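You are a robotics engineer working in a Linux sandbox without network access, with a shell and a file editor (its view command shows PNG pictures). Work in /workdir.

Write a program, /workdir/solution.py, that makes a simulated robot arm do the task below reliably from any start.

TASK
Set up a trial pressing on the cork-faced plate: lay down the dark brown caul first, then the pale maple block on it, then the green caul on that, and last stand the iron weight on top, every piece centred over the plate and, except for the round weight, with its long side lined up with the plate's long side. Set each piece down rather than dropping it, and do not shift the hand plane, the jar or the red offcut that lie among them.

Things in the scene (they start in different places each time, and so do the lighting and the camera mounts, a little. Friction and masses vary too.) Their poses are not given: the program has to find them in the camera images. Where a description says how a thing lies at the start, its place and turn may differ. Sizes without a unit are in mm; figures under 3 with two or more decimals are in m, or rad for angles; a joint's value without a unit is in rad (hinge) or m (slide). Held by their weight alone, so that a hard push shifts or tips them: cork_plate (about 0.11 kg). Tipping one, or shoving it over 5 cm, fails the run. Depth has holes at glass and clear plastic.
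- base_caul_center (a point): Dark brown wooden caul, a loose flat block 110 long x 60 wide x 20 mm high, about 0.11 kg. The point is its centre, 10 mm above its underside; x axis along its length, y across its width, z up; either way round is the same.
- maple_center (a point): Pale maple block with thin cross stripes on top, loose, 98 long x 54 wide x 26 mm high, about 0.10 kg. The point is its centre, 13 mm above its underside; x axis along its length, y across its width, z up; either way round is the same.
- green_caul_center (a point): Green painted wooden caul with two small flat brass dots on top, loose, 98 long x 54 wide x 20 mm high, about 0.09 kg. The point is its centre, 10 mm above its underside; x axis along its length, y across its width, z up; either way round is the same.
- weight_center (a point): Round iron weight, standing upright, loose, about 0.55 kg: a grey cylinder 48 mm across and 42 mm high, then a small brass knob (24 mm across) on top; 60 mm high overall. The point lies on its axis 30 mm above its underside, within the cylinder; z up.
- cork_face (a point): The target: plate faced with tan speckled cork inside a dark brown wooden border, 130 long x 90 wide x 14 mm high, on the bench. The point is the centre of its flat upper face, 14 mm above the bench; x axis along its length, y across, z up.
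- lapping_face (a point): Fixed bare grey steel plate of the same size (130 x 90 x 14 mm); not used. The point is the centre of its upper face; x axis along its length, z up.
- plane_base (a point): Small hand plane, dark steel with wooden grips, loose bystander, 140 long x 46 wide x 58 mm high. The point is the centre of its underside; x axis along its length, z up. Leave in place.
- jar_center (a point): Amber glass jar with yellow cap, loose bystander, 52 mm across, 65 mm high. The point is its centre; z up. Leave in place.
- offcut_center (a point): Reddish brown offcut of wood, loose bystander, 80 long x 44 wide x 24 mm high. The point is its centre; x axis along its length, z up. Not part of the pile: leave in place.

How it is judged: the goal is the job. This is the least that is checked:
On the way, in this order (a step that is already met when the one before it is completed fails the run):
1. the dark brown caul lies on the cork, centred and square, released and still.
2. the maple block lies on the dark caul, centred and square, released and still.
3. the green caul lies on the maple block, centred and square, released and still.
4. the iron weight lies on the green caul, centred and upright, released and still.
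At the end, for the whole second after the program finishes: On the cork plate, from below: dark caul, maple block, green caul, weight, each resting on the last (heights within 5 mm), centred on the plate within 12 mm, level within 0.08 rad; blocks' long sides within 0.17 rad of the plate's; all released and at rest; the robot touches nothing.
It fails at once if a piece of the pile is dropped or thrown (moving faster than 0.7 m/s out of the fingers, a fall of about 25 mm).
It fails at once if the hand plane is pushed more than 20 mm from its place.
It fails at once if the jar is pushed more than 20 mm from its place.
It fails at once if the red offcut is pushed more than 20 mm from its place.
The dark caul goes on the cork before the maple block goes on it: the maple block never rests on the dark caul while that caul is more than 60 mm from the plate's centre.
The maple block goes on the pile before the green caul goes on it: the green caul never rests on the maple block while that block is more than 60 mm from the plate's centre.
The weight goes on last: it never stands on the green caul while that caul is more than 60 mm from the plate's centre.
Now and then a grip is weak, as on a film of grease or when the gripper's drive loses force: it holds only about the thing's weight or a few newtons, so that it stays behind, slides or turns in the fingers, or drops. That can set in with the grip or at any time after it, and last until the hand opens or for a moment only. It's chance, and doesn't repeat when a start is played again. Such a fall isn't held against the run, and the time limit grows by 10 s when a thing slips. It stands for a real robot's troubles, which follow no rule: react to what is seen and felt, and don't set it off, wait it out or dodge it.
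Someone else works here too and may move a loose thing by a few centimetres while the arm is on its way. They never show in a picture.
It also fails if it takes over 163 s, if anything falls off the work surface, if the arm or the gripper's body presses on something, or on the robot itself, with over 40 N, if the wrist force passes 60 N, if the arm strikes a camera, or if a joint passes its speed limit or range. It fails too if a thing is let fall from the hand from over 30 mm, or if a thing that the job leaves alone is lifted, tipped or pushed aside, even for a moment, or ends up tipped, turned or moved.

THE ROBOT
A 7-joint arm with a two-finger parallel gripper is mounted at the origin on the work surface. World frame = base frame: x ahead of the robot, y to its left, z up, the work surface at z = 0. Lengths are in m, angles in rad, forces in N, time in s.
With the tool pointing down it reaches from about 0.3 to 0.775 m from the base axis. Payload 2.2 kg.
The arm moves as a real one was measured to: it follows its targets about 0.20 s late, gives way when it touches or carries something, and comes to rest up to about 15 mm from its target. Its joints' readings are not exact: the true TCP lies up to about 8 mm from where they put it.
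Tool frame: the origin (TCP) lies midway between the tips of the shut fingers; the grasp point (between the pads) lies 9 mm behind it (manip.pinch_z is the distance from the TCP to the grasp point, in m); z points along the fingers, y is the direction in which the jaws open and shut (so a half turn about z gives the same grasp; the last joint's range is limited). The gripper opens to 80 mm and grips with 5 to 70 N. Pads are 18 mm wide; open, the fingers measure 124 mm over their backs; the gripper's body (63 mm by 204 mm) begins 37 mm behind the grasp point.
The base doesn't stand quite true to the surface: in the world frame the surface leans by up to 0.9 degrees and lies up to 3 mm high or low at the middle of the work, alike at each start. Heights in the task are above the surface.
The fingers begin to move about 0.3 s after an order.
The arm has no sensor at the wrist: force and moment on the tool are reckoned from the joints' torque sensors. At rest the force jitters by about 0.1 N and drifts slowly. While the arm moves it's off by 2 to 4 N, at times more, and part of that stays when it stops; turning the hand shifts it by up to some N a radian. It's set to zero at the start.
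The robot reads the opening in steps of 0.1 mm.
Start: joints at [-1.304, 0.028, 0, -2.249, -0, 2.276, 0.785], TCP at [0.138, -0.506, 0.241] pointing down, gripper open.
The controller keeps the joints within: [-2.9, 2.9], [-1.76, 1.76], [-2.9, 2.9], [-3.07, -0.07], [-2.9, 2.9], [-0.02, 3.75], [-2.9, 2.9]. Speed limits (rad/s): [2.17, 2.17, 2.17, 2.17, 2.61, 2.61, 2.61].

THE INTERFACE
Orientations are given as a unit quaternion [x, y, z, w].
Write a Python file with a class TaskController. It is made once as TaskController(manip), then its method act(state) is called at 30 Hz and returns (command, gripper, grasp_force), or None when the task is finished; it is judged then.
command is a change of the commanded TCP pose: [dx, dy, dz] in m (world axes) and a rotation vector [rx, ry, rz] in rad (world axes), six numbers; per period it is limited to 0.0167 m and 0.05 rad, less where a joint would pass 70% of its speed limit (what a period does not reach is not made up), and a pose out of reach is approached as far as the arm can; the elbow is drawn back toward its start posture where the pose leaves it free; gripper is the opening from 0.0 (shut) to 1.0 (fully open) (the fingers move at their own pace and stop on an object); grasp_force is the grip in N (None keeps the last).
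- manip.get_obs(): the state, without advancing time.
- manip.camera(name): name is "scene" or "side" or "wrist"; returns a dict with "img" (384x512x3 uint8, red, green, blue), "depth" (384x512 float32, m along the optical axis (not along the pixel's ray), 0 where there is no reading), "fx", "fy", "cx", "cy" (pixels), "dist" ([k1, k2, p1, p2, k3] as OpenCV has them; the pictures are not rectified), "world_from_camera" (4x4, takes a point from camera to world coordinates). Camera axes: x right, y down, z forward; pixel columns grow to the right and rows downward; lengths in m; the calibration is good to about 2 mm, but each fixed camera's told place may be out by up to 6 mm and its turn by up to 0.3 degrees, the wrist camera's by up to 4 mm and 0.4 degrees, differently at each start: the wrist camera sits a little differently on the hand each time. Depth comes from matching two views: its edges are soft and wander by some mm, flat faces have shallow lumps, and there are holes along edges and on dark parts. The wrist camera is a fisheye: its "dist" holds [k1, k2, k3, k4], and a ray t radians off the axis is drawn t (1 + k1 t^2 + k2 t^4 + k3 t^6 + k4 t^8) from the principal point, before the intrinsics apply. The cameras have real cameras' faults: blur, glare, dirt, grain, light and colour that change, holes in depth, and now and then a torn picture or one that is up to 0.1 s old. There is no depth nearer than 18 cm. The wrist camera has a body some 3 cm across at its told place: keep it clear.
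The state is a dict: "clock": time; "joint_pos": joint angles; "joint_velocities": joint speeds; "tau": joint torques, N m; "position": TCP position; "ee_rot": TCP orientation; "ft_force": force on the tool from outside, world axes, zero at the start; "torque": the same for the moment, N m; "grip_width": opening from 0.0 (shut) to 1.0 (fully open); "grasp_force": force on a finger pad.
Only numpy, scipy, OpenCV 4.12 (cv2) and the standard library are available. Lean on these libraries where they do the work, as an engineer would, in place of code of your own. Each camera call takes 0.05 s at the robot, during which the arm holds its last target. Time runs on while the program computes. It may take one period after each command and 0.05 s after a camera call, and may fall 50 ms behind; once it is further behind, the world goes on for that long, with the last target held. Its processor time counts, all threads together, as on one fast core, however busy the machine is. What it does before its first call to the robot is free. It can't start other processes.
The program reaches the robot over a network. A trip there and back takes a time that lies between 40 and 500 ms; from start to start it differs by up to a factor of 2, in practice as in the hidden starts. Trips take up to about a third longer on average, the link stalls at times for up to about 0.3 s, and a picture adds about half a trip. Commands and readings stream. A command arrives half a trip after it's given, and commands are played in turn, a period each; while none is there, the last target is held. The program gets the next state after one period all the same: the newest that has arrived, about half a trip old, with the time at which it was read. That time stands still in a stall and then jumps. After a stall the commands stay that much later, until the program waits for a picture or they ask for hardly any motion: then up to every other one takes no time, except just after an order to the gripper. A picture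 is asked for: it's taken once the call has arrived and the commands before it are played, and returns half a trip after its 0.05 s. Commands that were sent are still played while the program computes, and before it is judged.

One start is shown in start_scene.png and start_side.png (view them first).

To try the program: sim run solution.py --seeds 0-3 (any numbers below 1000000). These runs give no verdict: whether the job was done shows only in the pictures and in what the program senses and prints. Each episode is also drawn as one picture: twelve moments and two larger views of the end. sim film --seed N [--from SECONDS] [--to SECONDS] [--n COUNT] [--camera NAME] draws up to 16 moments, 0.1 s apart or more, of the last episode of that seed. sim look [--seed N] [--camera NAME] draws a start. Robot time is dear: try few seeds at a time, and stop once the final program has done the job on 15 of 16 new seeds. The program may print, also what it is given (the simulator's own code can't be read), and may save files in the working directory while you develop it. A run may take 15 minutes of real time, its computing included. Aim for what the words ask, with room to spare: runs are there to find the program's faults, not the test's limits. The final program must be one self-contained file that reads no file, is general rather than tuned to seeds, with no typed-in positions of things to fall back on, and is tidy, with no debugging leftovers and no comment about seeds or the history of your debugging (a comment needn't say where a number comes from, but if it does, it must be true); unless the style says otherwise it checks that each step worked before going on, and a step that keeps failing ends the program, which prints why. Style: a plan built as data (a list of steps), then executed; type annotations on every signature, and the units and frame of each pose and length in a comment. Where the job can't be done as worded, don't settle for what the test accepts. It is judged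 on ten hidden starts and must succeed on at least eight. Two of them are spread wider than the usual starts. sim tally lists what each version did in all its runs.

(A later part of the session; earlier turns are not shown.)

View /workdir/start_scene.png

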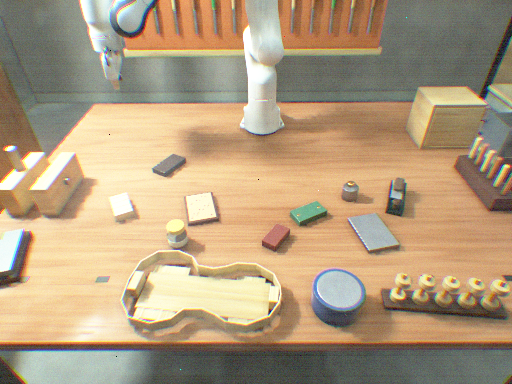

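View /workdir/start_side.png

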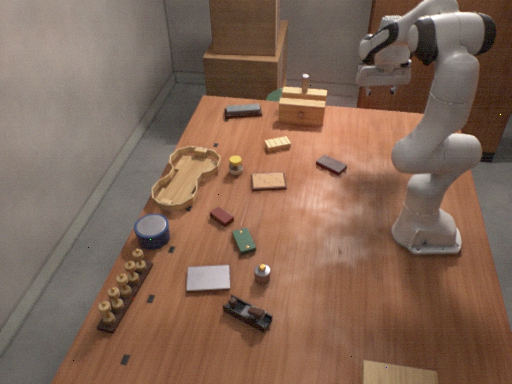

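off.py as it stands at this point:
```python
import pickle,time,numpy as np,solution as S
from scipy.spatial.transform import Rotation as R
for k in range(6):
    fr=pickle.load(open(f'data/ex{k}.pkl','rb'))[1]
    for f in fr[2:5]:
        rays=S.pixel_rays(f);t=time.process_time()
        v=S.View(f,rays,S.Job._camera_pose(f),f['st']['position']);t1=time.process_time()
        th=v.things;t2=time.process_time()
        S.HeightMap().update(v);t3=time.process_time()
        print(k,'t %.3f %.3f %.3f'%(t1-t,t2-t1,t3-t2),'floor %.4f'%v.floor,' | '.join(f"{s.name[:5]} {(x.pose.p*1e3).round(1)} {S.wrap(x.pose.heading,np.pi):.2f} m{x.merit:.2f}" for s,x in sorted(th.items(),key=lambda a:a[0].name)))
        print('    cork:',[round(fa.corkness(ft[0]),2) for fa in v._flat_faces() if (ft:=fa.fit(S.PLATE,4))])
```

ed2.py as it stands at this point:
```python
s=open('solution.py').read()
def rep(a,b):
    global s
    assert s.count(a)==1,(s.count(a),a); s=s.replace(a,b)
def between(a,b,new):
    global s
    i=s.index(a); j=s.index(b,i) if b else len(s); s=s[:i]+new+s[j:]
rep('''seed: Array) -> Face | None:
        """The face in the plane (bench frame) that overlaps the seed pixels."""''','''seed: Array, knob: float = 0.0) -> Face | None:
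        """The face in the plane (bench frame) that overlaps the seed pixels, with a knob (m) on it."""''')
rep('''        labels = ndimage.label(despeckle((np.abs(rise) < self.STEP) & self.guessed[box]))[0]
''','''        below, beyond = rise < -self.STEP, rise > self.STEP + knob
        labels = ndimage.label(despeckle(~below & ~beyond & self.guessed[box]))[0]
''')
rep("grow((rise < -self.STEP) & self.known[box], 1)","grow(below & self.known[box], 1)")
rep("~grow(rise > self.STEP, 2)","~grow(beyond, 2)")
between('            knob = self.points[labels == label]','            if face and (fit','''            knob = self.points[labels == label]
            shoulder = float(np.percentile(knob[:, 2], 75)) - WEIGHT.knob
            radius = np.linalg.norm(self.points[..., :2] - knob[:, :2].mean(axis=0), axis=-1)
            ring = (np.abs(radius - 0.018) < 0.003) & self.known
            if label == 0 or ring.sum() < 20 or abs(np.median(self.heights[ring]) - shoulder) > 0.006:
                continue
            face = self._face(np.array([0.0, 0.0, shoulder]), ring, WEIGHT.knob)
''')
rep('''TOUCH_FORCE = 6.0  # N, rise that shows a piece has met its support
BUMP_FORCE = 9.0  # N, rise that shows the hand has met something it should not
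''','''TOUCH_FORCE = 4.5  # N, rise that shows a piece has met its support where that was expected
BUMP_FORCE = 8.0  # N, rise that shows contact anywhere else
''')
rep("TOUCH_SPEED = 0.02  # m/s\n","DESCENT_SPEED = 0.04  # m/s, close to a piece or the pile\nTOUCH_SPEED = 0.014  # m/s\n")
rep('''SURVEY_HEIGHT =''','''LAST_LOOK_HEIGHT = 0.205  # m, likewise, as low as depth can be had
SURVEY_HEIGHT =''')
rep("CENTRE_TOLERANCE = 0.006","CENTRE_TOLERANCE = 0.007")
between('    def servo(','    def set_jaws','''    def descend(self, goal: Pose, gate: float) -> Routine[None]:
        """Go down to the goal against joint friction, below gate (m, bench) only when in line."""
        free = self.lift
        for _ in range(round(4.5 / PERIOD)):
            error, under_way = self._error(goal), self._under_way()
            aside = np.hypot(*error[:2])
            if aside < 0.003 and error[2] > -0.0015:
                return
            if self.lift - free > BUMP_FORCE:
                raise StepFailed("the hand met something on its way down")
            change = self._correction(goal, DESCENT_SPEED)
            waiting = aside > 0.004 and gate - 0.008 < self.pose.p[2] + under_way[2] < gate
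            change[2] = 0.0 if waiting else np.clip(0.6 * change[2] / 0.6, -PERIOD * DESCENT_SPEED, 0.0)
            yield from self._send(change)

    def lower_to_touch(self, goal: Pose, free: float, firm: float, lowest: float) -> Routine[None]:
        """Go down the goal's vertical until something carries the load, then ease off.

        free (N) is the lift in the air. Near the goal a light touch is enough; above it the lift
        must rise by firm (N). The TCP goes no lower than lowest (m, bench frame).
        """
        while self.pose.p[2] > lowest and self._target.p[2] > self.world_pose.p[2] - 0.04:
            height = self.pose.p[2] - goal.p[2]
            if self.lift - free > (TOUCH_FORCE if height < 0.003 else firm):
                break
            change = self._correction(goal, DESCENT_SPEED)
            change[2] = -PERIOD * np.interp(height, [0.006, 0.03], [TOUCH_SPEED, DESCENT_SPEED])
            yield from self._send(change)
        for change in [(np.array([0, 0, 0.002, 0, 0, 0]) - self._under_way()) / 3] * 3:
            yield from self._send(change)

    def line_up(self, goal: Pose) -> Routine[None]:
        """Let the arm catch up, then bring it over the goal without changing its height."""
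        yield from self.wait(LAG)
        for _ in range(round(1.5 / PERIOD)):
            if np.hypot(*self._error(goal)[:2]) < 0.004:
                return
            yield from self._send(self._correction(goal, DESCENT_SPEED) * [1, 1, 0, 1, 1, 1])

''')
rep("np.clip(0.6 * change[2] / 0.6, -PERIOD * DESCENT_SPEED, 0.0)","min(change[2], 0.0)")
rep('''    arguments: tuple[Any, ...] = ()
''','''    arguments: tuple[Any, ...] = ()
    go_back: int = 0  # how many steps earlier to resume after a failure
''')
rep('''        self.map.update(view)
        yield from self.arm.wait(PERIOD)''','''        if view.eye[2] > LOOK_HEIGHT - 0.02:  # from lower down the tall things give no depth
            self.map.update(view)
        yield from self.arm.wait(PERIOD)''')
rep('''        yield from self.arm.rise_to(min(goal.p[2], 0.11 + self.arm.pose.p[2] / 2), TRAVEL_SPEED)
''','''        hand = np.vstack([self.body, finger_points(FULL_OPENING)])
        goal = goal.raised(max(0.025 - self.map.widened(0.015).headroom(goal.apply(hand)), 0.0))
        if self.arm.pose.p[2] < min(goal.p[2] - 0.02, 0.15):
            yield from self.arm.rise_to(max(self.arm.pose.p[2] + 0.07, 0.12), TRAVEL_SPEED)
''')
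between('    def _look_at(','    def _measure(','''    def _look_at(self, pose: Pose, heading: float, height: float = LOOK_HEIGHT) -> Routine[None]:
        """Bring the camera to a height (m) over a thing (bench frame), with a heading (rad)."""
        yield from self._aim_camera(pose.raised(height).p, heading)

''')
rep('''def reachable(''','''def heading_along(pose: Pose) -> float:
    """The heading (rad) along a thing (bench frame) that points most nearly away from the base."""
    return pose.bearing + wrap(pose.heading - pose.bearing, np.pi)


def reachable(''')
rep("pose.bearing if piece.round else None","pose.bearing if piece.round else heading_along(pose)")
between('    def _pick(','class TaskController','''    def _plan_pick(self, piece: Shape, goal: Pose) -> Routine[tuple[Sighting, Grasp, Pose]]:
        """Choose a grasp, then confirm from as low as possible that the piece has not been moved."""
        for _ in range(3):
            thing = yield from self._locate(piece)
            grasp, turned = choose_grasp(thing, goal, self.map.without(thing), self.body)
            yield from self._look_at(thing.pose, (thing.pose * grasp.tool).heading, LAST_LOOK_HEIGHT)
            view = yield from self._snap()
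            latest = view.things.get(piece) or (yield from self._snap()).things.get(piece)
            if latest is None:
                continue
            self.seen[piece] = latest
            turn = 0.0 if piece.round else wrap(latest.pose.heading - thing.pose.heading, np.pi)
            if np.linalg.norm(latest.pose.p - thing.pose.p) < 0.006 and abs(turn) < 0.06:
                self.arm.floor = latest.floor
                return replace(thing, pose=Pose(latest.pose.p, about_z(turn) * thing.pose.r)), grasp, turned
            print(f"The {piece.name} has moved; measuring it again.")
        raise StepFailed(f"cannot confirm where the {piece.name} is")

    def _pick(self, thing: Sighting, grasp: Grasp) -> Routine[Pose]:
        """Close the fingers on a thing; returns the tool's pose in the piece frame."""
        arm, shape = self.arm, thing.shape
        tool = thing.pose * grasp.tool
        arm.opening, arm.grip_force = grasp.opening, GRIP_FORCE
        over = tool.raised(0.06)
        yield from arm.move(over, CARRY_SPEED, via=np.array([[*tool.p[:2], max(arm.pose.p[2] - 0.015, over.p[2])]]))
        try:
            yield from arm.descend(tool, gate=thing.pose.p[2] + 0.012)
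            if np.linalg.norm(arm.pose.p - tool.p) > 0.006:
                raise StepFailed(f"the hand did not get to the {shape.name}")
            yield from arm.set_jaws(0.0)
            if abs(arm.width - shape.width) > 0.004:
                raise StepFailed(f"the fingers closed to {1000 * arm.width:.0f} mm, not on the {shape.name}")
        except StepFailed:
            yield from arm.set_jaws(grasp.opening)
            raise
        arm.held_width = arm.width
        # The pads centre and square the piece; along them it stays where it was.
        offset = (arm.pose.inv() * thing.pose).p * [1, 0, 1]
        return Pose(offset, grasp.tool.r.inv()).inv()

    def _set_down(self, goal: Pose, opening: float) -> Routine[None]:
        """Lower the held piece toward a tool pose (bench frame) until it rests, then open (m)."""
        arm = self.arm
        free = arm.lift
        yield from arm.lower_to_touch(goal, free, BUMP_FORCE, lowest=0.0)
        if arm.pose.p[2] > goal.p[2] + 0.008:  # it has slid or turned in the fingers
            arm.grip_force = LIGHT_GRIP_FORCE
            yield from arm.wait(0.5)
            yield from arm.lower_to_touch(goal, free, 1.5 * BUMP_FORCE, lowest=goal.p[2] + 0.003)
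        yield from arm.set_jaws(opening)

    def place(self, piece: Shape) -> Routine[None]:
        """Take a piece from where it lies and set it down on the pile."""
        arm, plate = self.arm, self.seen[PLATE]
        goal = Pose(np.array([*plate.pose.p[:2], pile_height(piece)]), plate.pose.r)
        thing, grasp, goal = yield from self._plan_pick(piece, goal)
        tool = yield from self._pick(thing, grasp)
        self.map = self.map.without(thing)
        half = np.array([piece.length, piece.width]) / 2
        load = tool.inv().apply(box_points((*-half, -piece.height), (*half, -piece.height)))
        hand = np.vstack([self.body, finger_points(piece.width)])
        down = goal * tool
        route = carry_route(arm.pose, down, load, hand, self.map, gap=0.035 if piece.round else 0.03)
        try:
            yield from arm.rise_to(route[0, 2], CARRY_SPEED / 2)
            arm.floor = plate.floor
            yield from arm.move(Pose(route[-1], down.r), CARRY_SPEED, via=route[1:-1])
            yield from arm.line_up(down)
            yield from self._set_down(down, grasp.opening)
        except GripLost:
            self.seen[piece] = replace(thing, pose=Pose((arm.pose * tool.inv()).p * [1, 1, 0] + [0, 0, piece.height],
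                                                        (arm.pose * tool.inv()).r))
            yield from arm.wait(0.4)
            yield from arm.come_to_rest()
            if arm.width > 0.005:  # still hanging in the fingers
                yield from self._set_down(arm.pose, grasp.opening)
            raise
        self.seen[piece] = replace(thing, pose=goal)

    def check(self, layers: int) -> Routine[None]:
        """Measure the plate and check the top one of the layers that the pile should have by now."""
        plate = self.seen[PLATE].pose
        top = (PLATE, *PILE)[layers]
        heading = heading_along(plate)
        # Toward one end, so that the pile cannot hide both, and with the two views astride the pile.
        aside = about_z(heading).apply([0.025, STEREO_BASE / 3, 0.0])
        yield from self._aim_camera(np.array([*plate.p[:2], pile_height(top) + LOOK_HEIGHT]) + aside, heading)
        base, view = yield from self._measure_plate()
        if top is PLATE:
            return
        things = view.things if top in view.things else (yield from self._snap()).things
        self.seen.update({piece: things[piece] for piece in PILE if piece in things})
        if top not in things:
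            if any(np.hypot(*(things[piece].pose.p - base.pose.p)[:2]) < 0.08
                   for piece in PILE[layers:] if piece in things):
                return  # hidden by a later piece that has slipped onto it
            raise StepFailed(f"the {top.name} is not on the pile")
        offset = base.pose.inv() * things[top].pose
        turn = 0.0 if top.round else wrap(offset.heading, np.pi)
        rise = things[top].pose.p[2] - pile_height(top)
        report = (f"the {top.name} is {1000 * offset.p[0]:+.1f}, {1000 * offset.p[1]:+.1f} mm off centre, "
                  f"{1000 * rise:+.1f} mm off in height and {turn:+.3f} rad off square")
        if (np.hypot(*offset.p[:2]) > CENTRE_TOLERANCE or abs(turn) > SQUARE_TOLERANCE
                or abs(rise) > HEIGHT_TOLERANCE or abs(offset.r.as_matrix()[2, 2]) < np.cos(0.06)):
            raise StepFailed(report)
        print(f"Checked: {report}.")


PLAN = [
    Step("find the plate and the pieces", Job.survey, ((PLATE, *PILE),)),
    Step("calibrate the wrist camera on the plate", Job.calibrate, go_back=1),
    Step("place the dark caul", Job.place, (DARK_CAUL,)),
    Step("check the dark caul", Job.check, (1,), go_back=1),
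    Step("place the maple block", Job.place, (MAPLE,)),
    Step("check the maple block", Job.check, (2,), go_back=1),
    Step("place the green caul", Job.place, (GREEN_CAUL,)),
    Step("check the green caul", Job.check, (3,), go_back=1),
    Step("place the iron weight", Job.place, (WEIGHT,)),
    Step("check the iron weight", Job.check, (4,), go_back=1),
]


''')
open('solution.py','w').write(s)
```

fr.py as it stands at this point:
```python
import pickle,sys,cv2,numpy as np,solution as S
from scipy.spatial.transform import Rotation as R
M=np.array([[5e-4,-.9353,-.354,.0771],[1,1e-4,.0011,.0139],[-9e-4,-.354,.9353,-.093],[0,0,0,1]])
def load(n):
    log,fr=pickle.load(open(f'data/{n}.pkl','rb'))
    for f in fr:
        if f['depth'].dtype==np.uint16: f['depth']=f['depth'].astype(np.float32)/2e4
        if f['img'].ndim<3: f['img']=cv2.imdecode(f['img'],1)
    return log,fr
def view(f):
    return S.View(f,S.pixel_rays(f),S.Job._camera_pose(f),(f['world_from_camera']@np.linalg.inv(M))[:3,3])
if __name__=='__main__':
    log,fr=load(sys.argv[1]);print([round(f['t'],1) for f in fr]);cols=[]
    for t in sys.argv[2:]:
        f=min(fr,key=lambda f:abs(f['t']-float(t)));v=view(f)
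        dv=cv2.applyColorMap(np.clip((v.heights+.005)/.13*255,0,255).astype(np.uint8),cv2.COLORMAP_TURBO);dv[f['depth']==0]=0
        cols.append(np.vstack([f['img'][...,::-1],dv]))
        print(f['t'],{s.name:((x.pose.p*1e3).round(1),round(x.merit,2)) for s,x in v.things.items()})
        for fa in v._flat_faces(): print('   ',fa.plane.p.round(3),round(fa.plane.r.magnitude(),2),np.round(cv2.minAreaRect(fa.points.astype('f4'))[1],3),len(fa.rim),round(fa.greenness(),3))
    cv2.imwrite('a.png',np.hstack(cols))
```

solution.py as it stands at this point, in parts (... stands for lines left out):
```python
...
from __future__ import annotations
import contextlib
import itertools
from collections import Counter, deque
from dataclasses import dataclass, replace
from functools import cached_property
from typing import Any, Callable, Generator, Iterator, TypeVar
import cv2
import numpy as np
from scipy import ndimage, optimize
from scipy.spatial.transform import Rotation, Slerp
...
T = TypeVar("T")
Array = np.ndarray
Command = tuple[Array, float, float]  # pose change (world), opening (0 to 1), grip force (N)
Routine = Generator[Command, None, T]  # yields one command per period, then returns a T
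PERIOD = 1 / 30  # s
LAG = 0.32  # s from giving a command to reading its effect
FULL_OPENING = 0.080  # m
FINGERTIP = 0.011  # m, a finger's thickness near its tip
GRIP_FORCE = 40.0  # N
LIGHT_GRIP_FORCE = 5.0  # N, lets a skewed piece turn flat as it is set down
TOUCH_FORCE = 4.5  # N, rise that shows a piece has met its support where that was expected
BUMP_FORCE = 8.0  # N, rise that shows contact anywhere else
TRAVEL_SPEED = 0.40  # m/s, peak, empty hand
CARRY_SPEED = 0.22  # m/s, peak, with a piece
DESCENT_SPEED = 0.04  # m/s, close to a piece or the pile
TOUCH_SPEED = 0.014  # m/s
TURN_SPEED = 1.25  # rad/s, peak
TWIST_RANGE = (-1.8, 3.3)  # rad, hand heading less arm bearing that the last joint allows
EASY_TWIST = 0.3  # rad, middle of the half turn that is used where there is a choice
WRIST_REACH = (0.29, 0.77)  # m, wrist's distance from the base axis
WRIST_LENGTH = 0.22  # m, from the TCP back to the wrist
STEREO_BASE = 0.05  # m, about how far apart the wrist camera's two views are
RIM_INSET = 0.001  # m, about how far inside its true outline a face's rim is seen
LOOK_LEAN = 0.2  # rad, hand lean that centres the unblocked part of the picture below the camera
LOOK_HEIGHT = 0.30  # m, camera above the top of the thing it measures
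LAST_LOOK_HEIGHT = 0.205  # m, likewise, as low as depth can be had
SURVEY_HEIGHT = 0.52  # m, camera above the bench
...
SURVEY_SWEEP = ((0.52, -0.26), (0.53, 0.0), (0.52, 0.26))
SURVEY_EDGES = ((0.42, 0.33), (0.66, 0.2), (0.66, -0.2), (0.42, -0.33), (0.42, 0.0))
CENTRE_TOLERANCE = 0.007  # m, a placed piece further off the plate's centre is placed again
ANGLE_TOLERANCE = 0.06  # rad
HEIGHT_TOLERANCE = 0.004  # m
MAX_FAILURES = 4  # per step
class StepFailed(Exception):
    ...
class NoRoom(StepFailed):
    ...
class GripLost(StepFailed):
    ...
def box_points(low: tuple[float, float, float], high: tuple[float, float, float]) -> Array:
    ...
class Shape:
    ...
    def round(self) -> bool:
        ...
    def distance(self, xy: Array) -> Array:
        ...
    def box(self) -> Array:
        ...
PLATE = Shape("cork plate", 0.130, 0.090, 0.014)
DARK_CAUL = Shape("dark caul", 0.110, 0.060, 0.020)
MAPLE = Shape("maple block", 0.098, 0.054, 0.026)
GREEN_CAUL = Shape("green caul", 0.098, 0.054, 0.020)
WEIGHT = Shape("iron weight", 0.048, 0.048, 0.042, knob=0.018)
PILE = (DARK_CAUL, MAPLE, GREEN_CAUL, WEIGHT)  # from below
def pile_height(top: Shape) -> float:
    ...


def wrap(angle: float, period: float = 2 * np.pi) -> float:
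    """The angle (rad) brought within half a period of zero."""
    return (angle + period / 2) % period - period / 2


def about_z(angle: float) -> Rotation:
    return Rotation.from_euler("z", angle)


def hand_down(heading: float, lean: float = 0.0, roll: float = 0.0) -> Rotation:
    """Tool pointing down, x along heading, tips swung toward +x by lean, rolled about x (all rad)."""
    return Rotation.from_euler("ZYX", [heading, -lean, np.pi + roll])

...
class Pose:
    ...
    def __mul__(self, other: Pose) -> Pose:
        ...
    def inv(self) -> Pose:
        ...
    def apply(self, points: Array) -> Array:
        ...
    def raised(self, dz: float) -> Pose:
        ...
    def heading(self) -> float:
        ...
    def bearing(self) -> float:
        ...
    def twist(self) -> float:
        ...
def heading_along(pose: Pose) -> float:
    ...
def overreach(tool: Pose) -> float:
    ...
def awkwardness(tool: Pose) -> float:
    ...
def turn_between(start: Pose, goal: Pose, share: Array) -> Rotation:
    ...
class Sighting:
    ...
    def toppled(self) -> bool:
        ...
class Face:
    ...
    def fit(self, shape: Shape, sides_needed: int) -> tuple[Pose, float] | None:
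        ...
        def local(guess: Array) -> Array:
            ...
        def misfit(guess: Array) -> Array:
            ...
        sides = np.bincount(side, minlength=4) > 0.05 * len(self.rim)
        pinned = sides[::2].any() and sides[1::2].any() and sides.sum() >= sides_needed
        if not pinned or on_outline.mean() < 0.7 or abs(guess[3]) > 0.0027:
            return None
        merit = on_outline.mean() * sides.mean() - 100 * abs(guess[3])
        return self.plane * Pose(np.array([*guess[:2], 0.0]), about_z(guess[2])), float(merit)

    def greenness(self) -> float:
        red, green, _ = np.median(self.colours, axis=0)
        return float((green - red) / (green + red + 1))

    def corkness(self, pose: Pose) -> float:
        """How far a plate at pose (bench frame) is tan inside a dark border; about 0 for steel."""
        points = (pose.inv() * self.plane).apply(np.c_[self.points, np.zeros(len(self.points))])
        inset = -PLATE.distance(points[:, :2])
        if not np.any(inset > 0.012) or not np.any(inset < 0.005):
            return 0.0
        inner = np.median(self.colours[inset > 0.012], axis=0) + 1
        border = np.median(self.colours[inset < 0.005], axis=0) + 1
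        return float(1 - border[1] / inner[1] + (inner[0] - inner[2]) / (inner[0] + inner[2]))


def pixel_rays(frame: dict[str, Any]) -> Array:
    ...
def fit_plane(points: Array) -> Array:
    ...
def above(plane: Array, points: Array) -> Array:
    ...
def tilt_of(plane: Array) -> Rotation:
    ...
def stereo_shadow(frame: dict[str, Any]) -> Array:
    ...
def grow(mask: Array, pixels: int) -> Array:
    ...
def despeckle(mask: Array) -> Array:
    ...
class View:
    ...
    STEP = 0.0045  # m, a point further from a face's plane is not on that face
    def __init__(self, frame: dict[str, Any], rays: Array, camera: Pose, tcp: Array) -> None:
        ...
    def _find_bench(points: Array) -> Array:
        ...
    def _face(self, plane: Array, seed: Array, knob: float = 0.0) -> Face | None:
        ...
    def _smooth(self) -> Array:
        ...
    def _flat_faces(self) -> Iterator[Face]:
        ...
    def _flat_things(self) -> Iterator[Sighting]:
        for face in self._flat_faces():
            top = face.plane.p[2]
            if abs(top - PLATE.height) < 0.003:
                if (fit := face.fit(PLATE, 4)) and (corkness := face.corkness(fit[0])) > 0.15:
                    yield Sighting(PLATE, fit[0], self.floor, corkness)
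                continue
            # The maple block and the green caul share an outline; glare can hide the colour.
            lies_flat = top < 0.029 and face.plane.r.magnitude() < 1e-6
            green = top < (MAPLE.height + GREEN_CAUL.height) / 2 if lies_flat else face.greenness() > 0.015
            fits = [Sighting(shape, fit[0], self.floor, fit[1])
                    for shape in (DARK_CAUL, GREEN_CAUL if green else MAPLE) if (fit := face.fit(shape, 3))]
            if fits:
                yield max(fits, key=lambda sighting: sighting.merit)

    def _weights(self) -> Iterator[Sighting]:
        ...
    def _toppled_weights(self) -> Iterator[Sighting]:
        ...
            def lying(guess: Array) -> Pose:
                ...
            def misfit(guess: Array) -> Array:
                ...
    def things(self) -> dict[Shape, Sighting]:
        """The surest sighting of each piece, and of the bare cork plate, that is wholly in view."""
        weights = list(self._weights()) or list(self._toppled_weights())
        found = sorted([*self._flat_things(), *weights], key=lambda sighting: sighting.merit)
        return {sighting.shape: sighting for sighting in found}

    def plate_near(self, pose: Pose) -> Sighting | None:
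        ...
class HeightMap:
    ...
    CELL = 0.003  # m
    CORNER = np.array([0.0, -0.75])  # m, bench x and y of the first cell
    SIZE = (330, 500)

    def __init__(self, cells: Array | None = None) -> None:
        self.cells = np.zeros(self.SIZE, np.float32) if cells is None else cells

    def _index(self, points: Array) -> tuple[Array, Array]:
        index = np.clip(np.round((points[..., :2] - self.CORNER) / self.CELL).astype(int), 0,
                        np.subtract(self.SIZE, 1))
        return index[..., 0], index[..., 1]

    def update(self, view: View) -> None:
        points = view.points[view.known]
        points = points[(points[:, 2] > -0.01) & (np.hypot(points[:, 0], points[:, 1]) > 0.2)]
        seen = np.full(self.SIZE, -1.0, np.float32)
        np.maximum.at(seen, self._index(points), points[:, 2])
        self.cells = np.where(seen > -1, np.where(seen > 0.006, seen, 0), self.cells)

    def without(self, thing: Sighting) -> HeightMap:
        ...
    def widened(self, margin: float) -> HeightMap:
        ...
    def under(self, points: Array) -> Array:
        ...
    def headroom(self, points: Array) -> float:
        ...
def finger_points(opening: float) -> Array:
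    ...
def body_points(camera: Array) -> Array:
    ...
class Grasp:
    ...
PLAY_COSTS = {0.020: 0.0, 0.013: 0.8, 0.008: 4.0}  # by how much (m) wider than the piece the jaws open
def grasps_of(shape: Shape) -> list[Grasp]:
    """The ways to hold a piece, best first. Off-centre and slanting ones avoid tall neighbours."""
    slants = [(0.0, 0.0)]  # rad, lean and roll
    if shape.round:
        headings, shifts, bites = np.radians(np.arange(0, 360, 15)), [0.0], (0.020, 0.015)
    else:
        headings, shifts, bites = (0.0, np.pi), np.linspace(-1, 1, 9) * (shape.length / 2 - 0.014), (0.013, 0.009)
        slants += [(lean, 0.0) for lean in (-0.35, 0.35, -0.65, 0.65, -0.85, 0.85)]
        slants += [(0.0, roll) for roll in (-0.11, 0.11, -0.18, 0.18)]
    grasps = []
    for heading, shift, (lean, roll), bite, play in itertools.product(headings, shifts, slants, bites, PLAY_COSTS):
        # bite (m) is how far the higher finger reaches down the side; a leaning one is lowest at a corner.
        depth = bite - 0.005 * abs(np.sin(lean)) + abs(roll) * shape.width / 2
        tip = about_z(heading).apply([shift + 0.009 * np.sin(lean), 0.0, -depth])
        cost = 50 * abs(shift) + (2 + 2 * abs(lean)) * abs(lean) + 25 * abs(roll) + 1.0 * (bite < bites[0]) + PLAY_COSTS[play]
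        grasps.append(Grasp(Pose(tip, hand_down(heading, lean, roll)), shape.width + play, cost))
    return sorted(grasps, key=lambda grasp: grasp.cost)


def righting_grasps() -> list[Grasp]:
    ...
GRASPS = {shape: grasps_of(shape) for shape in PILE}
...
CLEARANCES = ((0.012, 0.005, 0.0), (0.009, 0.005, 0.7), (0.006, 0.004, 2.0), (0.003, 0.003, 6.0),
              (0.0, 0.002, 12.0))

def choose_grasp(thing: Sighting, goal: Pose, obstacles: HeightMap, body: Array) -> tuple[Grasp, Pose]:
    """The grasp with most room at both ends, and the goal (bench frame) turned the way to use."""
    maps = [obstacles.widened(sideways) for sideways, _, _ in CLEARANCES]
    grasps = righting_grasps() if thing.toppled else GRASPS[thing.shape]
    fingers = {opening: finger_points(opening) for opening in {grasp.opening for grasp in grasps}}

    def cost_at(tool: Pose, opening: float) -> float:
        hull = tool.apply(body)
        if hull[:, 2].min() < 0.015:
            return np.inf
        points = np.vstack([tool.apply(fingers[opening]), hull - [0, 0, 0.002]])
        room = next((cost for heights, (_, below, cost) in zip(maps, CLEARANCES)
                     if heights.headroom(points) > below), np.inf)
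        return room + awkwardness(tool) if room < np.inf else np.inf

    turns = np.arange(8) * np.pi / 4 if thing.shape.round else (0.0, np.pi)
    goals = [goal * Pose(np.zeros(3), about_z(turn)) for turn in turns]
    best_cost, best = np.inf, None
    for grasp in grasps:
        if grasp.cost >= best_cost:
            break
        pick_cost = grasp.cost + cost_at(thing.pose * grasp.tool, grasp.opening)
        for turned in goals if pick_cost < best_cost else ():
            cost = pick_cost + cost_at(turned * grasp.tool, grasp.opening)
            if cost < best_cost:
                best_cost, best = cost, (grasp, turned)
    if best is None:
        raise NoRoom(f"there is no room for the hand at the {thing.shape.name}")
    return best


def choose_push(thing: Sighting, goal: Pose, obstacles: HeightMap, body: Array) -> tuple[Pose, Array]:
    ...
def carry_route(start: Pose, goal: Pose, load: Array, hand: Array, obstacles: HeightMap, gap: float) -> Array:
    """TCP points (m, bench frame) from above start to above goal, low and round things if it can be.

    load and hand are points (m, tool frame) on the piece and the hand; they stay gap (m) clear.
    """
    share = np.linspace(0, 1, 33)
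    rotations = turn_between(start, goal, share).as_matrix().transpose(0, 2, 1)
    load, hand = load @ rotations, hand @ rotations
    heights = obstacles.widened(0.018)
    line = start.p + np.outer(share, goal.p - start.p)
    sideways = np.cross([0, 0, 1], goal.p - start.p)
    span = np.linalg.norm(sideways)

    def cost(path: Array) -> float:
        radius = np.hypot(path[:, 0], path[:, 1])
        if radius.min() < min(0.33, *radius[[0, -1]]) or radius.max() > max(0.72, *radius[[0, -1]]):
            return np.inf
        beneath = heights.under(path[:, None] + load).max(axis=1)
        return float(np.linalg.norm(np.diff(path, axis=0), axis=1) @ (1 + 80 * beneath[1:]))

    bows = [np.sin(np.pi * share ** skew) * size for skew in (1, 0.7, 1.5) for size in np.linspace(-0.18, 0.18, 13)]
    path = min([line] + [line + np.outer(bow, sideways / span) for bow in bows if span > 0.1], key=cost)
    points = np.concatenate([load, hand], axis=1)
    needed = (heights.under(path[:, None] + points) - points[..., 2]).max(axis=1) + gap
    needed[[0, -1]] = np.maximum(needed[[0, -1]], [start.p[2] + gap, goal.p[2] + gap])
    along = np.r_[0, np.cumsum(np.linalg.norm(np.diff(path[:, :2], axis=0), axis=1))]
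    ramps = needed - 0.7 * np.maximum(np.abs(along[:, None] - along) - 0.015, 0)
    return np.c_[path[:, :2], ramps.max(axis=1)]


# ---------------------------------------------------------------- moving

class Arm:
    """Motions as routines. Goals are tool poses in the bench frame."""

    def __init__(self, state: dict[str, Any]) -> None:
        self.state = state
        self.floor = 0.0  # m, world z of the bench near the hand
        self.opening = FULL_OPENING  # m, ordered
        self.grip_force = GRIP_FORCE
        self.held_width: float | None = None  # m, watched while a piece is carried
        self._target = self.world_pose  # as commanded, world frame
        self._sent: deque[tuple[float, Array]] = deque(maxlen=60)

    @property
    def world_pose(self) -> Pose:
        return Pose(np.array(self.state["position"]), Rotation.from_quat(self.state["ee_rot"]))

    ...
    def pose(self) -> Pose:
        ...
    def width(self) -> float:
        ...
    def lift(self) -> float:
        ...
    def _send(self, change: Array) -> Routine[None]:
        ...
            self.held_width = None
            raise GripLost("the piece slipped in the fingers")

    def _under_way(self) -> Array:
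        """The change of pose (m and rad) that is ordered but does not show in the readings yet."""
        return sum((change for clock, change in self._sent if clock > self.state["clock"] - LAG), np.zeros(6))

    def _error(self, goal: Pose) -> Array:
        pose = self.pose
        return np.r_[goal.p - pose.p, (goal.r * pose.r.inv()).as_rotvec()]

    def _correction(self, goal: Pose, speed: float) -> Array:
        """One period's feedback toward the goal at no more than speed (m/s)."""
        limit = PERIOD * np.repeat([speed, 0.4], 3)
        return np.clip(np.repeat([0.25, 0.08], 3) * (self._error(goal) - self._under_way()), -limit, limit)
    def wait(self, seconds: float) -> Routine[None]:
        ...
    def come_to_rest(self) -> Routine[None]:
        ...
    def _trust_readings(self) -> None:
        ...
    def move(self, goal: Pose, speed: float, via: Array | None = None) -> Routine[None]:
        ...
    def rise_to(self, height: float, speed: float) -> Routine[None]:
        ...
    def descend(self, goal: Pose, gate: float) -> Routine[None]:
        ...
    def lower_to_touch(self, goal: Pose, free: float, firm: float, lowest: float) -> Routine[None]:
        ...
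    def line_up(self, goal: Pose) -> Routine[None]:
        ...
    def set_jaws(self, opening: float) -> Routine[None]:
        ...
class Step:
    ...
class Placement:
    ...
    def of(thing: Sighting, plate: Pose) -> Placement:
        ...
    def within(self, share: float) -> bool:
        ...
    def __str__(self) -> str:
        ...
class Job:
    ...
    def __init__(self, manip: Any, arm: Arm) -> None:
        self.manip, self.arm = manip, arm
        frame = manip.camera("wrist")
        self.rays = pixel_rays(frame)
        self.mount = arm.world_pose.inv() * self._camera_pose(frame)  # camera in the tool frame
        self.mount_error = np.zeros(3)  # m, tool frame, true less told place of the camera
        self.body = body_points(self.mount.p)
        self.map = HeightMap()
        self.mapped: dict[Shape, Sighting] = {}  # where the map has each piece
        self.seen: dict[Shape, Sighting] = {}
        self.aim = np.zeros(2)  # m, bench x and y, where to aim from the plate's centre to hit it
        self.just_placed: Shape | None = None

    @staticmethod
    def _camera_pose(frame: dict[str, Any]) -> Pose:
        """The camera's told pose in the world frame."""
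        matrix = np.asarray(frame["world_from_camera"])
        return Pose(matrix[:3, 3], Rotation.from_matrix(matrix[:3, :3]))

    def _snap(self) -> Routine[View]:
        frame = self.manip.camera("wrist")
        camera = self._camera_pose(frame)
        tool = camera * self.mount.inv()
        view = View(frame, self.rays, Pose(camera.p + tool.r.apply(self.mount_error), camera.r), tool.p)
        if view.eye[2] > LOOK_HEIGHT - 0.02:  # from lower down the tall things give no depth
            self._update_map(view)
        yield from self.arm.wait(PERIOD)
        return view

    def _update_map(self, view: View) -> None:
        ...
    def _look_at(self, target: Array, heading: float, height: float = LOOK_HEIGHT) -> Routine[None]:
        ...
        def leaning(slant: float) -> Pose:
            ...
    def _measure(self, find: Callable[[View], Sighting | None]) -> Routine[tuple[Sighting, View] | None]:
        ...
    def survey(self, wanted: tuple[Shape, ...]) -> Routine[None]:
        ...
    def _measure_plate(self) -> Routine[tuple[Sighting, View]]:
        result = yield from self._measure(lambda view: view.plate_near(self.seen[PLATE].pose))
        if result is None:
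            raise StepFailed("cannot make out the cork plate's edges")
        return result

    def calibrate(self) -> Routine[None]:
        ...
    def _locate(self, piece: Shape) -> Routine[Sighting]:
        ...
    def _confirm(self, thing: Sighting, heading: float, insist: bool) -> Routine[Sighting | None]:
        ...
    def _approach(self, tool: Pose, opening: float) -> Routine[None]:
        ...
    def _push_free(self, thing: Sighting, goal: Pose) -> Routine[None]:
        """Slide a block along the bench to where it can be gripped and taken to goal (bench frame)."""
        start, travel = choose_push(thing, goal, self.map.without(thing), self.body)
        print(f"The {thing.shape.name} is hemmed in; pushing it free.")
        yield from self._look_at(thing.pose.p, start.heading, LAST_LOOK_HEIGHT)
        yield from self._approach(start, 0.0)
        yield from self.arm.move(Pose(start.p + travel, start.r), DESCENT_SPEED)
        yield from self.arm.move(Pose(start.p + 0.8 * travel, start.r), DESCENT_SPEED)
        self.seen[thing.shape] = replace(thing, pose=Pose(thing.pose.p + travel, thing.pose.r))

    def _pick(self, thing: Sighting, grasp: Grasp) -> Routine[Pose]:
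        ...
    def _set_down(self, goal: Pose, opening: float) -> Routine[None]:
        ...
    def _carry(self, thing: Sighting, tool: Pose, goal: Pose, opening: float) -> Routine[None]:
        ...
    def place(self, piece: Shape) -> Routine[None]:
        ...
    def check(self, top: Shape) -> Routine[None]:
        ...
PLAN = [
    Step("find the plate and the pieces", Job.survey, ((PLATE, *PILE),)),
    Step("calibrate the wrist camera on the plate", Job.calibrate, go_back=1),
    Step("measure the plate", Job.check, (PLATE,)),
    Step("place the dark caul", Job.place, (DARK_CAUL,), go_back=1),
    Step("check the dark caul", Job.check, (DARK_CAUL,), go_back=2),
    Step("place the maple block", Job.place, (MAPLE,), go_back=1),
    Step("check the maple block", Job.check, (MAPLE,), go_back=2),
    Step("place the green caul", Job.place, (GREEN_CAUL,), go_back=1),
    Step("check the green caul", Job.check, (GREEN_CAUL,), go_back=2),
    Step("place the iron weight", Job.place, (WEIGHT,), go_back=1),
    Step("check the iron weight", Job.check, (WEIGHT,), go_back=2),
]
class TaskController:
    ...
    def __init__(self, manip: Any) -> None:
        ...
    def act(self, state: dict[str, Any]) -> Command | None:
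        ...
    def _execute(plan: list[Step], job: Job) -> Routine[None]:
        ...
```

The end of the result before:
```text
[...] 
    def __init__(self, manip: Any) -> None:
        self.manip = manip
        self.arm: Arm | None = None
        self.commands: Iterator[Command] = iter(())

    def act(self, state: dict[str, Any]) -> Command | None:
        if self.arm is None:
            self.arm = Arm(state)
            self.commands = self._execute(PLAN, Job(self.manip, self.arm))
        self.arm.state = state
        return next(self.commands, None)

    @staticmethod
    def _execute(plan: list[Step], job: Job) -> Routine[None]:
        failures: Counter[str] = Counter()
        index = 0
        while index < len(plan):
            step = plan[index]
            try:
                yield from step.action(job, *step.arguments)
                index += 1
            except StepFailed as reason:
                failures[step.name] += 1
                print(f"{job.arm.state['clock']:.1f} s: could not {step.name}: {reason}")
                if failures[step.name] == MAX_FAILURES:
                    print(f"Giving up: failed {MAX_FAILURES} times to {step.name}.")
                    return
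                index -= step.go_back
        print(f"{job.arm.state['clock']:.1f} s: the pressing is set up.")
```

```bash
cd /workdir; cat > col.py <<'E'
from fr import *
import glob,os
def terms(self,pose):
    points=(pose.inv()*self.plane).apply(np.c_[self.points,np.zeros(len(self.points))]);inset=-S.PLATE.distance(points[:,:2])
    inner=np.median(self.colours[inset>.012],axis=0)+1;b=np.median(self.colours[inset<.005],axis=0)+1
    return round(float(1-b[1]/inner[1]),2),round(float((inner[0]-inner[2])/(inner[0]+inner[2])),2)
for n in sys.argv[1:]:
    log,fr=load(n);out=[];G={'m':[],'g':[]}
    for f in fr[1:4]:
        v=view(f)
        for fa in v._flat_faces():
            if abs(fa.plane.p[2]-.014)<.003 and (ft:=fa.fit(S.PLATE,4)): out.append((round(ft[0].p[1],1),)+terms(fa,ft[0]))
            if fa.fit(S.MAPLE,3): G['m' if fa.plane.p[2]>.023 else 'g'].append(round(fa.greenness(),2))
    print(n,sorted((float(a),b,c) for a,b,c in out),G)
E
python3 col.py r2bbc rfb9d r792f rd81a r4902 r7656 rd631 r3c60 r7637 r84c8 r1265
```

```text
r2bbc [(-0.4, 0.23, 0.01), (-0.4, 0.37, 0.01), (0.2, 0.0, 0.0), (0.2, 0.0, 0.0)] {'m': [0.0, 0.0], 'g': [-0.08, 0.14, 0.1]}
rfb9d [(0.2, 0.47, 0.16), (0.2, 0.48, 0.17), (0.2, 0.52, 0.17), (0.5, 0.02, -0.06)] {'m': [0.05, -0.03, -0.02], 'g': [0.15, -0.04, 0.15]}
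r792f [(-0.1, 0.4, 0.12), (-0.1, 0.49, 0.16), (-0.1, 0.5, 0.16), (0.4, -0.01, 0.02), (0.4, 0.02, 0.01)] {'m': [-0.02, -0.01, -0.0], 'g': [-0.07, -0.02, 0.14, 0.13]}
rd81a [(-0.2, 0.47, 0.07), (-0.2, 0.53, 0.15), (-0.2, 0.57, 0.2), (0.5, -0.01, -0.02), (0.5, 0.01, -0.02)] {'m': [-0.03, 0.0], 'g': [-0.1, 0.17, 0.15, 0.14]}
r4902 [(-0.2, 0.34, 0.03), (-0.2, 0.48, 0.11), (-0.2, 0.53, 0.16), (0.3, -0.01, -0.02), (0.3, 0.02, -0.04)] {'m': [-0.01, -0.01, 0.0], 'g': [0.17, -0.05, 0.16, -0.04, 0.08]}
r7656 [(-0.4, 0.05, -0.02), (-0.3, 0.25, -0.01), (0.4, 0.62, 0.22), (0.4, 0.62, 0.23)] {'m': [-0.07, -0.07], 'g': [0.15, -0.12, 0.15, -0.1]}
rd631 [(-0.2, 0.44, 0.1), (-0.2, 0.53, 0.14), (0.4, 0.01, -0.04), (0.4, 0.02, -0.04)] {'m': [-0.02, -0.02, -0.01], 'g': [0.16, -0.05, 0.15, -0.06, 0.07, -0.05]}
r3c60 [(0.1, 0.54, 0.12), (0.1, 0.55, 0.09), (0.1, 0.57, 0.11), (0.3, -0.01, -0.1), (0.3, 0.03, -0.1)] {'m': [0.0, 0.0], 'g': [0.17, 0.2, 0.15]}
r7637 [(-0.5, 0.01, 0.0), (-0.3, 0.43, 0.09), (-0.3, 0.58, 0.18)] {'m': [-0.02, -0.01], 'g': [0.14, -0.06, 0.08, -0.07]}
r84c8 [(-0.0, -0.01, -0.04), (-0.0, -0.01, -0.04), (-0.0, 0.04, -0.02), (0.2, 0.54, 0.13), (0.2, 0.55, 0.17)] {'m': [-0.01, 0.0], 'g': [0.15, 0.03, -0.05]}
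r1265 [(0.1, 0.51, 0.1), (0.1, 0.55, 0.12), (0.1, 0.58, 0.16), (0.2, -0.01, -0.04), (0.2, 0.0, -0.05), (0.2, 0.0, -0.04)] {'m': [-0.01, -0.01, 0.0], 'g': [-0.08, 0.16, -0.06, 0.15, -0.02, 0.11]}
```

```bash
cd /workdir; sed -i 's|round(float((inner\[0\]-inner\[2\])/(inner\[0\]+inner\[2\])),2)|round(float((b[0]-b[2])/(b[0]+b[2])),2),round(float((b[0]-b[1])/(b[0]+b[1])),2)|; s|(float(a),b,c) for a,b,c in out),G|(float(a),b,c,d) for a,b,c,d in out)|' col.py; python3 col.py r2bbc rfb9d r792f rd81a r4902 r7656 rd631 r3c60 r7637 r84c8 r1265; python3 fr.py r7656 2.4 4.2 6.2 >/dev/null
```

View /workdir/a.png

```text
r2bbc [(-0.4, 0.23, 0.12, 0.06), (-0.4, 0.37, 0.18, 0.11), (0.2, 0.0, 0.0, 0.0), (0.2, 0.0, 0.0, 0.0)]
rfb9d [(0.2, 0.47, 0.12, 0.06), (0.2, 0.48, 0.17, 0.09), (0.2, 0.52, 0.17, 0.09), (0.5, 0.02, -0.02, -0.01)]
r792f [(-0.1, 0.4, 0.14, 0.07), (-0.1, 0.49, 0.19, 0.09), (-0.1, 0.5, 0.2, 0.1), (0.4, -0.01, 0.03, 0.01), (0.4, 0.02, 0.06, 0.02)]
rd81a [(-0.2, 0.47, 0.13, 0.09), (-0.2, 0.53, 0.19, 0.12), (-0.2, 0.57, 0.27, 0.15), (0.5, -0.01, 0.01, 0.03), (0.5, 0.01, 0.03, 0.05)]
r4902 [(-0.2, 0.34, 0.11, 0.06), (-0.2, 0.48, 0.19, 0.1), (-0.2, 0.53, 0.23, 0.12), (0.3, -0.01, -0.0, 0.0), (0.3, 0.02, 0.0, 0.01)]
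r7656 [(-0.4, 0.05, 0.01, 0.04), (-0.3, 0.25, 0.03, 0.05), (0.4, 0.62, 0.3, 0.18), (0.4, 0.62, 0.31, 0.2)]
rd631 [(-0.2, 0.44, 0.13, 0.08), (-0.2, 0.53, 0.18, 0.11), (0.4, 0.01, 0.0, 0.02), (0.4, 0.02, -0.01, 0.01)]
r3c60 [(0.1, 0.54, 0.15, 0.09), (0.1, 0.55, 0.13, 0.07), (0.1, 0.57, 0.15, 0.08), (0.3, -0.01, -0.08, -0.06), (0.3, 0.03, -0.06, -0.04)]
r7637 [(-0.5, 0.01, 0.0, 0.0), (-0.3, 0.43, 0.15, 0.1), (-0.3, 0.58, 0.25, 0.15)]
r84c8 [(-0.0, -0.01, -0.01, 0.0), (-0.0, -0.01, -0.01, -0.0), (-0.0, 0.04, 0.0, 0.01), (0.2, 0.54, 0.18, 0.12), (0.2, 0.55, 0.19, 0.13)]
r1265 [(0.1, 0.51, 0.17, 0.11), (0.1, 0.55, 0.21, 0.12), (0.1, 0.58, 0.23, 0.16), (0.2, -0.01, -0.02, 0.0), (0.2, 0.0, -0.01, 0.01), (0.2, 0.0, 0.01, 0.03)]
```

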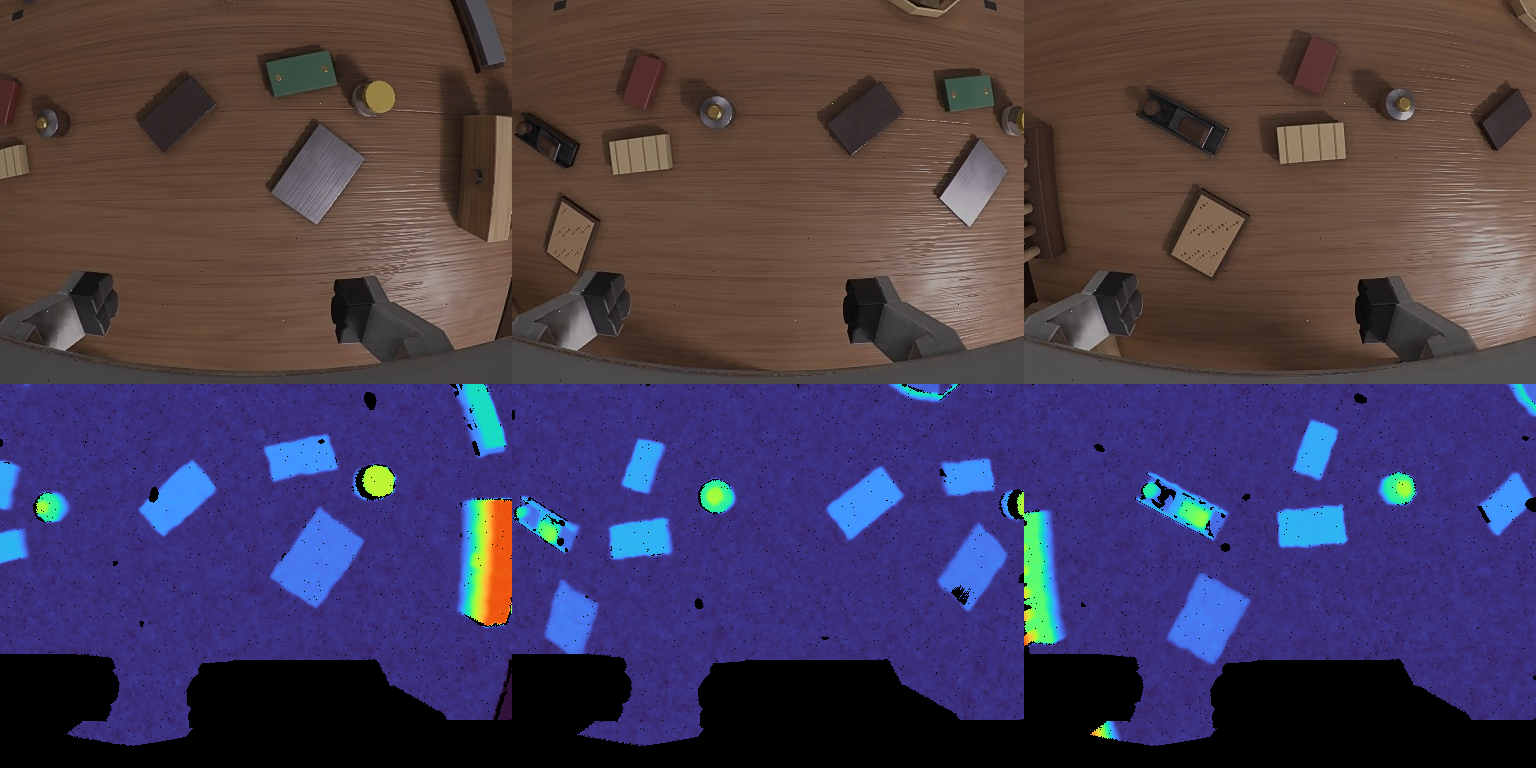

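```bash
cd /workdir; cat > ed12.py <<'E'
exec(open('ed2.py').read().split("rep('''seed")[0])
rep("is tan inside a dark border; about 0","has a border both darker and brown; about 0")
rep("return float(1 - border[1] / inner[1] + (inner[0] - inner[2]) / (inner[0] + inner[2]))","return float(min(1 - border[1] / inner[1], 3 * (border[0] - border[2]) / (border[0] + border[2])))")
between("            # The maple block and the green caul share","            if fits:",'''            fits = [Sighting(shape, fit[0], self.floor, fit[1])
                    for shape in (DARK_CAUL, face.maple_or_green()) if (fit := face.fit(shape, 3))]
''')
between("    def greenness(","    def corkness",'''    def maple_or_green(self) -> Shape:
        """These two share an outline. Glare can hide colour, so height decides where it can."""
        for shape in (MAPLE, GREEN_CAUL):
            at_home = min(abs(self.plane.p[2] - height) for height in (shape.height, pile_height(shape))) < 0.002
            if at_home and self.plane.r.magnitude() < ANGLE_TOLERANCE:
                return shape
        red, green, _ = np.median(self.colours, axis=0)
        return GREEN_CAUL if green > 1.12 * red else MAPLE

''')
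rep("        cost = 50 * abs(shift) + (2 + 2 * abs(lean)) * abs(lean) + 25 * abs(roll) + 1.0 * (bite < bites[0]) + PLAY_COSTS[play]",
"        cost = (50 * abs(shift) + 2 * (abs(lean) + lean ** 2) + 25 * abs(roll) + 1.0 * (bite < bites[0])\n                + PLAY_COSTS[play])")
rep('''        yield from self.arm.move(Pose(start.p + travel, start.r), DESCENT_SPEED)
        yield from self.arm.move(Pose(start.p + 0.8 * travel, start.r), DESCENT_SPEED)
''','''        end = Pose(start.p + travel, start.r)
        yield from self.arm.move(end, DESCENT_SPEED)
        yield from self.arm.line_up(end)
        yield from self.arm.move(Pose(start.p + 0.8 * travel, start.r), DESCENT_SPEED)
''')
rep("self._measure(lambda view: view.plate_near(self.seen[PLATE].pose))","self._measure(lambda view: view.plate_near(self.seen[PLATE].pose) or view.things.get(PLATE))")
rep('''        result = yield from self._measure(lambda view: view.plate_near(self.seen[PLATE].pose) or view.things.get(PLATE))
''','''        """Measure the plate from where the camera is; also returns the view that did it."""
        last = self.seen[PLATE].pose
        result = yield from self._measure(lambda view: view.plate_near(last) or view.things.get(PLATE))
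''')
rep("that is wholly in view","that is in view")
rep('''def about_z(angle: float) -> Rotation:
''','''def about_z(angle: float) -> Rotation:
    """A turn by an angle (rad) about z."""
''')
rep('''    def _snap(self) -> Routine[View]:
''','''    def _snap(self) -> Routine[View]:
        """Take a wrist picture; the arm must be at rest."""
''')
rep('''    def _error(self, goal: Pose) -> Array:
''','''    def _error(self, goal: Pose) -> Array:
        """The change of pose (m and rad, world axes) from the readings to the goal (bench frame)."""
''')
rep('''    def world_pose(self) -> Pose:
''','''    def world_pose(self) -> Pose:
        """The tool as read, in the world frame."""
''')
rep('''    def _index(self, points: Array) -> tuple[Array, Array]:
''','''    def _index(self, points: Array) -> tuple[Array, Array]:
        """The cells below points (m, bench frame)."""
''')
rep('''    def update(self, view: View) -> None:
''','''    def update(self, view: View) -> None:
        """Overwrite the cells that a view shows, leaving out the robot's base."""
''')
rep('''    def cost_at(tool: Pose, opening: float) -> float:
''','''    def cost_at(tool: Pose, opening: float) -> float:
        """Cost of a tool pose (bench frame) with the jaws at an opening (m)."""
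''')
rep('''    """The grasp with most room at both ends, and the goal (bench frame) turned the way to use."""''','''    """The grasp with most room at both ends, and the goal (bench frame) turned the way to use.

    body is points (m, tool frame) on the hand without its fingers.
    """''')
rep("        self.body = body_points(self.mount.p)\n","        self.body = body_points(self.mount.p)  # m, tool frame\n")
open('solution.py','w').write(s)
E
python3 ed12.py; awk 'length>120' solution.py; sed -i 's/,round(fa.greenness(),3))/)/' fr.py; OMP_NUM_THREADS=1 python3 off.py | grep cork: | tr -d '\n'; (cat solution.py patch.py; cat <<'E'
_cg2=choose_grasp; _once={DARK_CAUL}
def choose_grasp(thing,*a):
    if thing.shape in _once: _once.remove(thing.shape); raise NoRoom('forced')
    return _cg2(thing,*a)
del PLAN[5:]
E
) > devf.py; sim run devf.py --seeds 10
```

```text
    cork: [0.51]    cork: [0.49]    cork: [0.36, -0.01]    cork: []    cork: [0.39]    cork: [0.23, -0.09]    cork: [0.58]    cork: [0.53]    cork: [0.0]    cork: []    cork: [0.0, 0.29]    cork: [0.0]    cork: [0.0]    cork: [0.05]    cork: [0.62]    cork: [0.53]    cork: [-0.01, 0.48]    cork: [-0.04]seed 10: ran (48.29 s, 0.47 s of it while the program computed)
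  peaks (forces smoothed over 0.04 s; joint_speed as a share of its limit): {'wrist_N': 1.93, 'joint_speed': 0.61}
  printed:
      [14.5] mount err [3.4 4.1 0.7] plate [593. 108.  14.]
      [20.7] grasp dark caul at [ 504.1 -164.7   20.1] cost 0.0 tip [  0.   0. -13.] open 0.080 twist 1.82->0.33 merit 0.99
    The dark caul is hemmed in; pushing it free.
      [33.2] grasp dark caul at [ 503.5 -151.2   20.1] cost 0.0 tip [  0.   0. -13.] open 0.080 twist 1.78->0.33 merit 0.97
      [34.6-38.5] held w 59.4 off [  0.3  -0.8 -12.3] F [ 2.1 -0.7  1.6]
      [41.9-43.2] touch err [1.  0.5 1. ] dF 3.4
    The dark caul is 3.6 mm off centre, +0.1 mm off in height, -0.01 rad off square and 0.00 rad off level.
    46.9 s: the pressing is set up.
      log data/r536b.pkl
seed 10 drawn, picture: /workdir/pics/film_42_10.png
1 run
```

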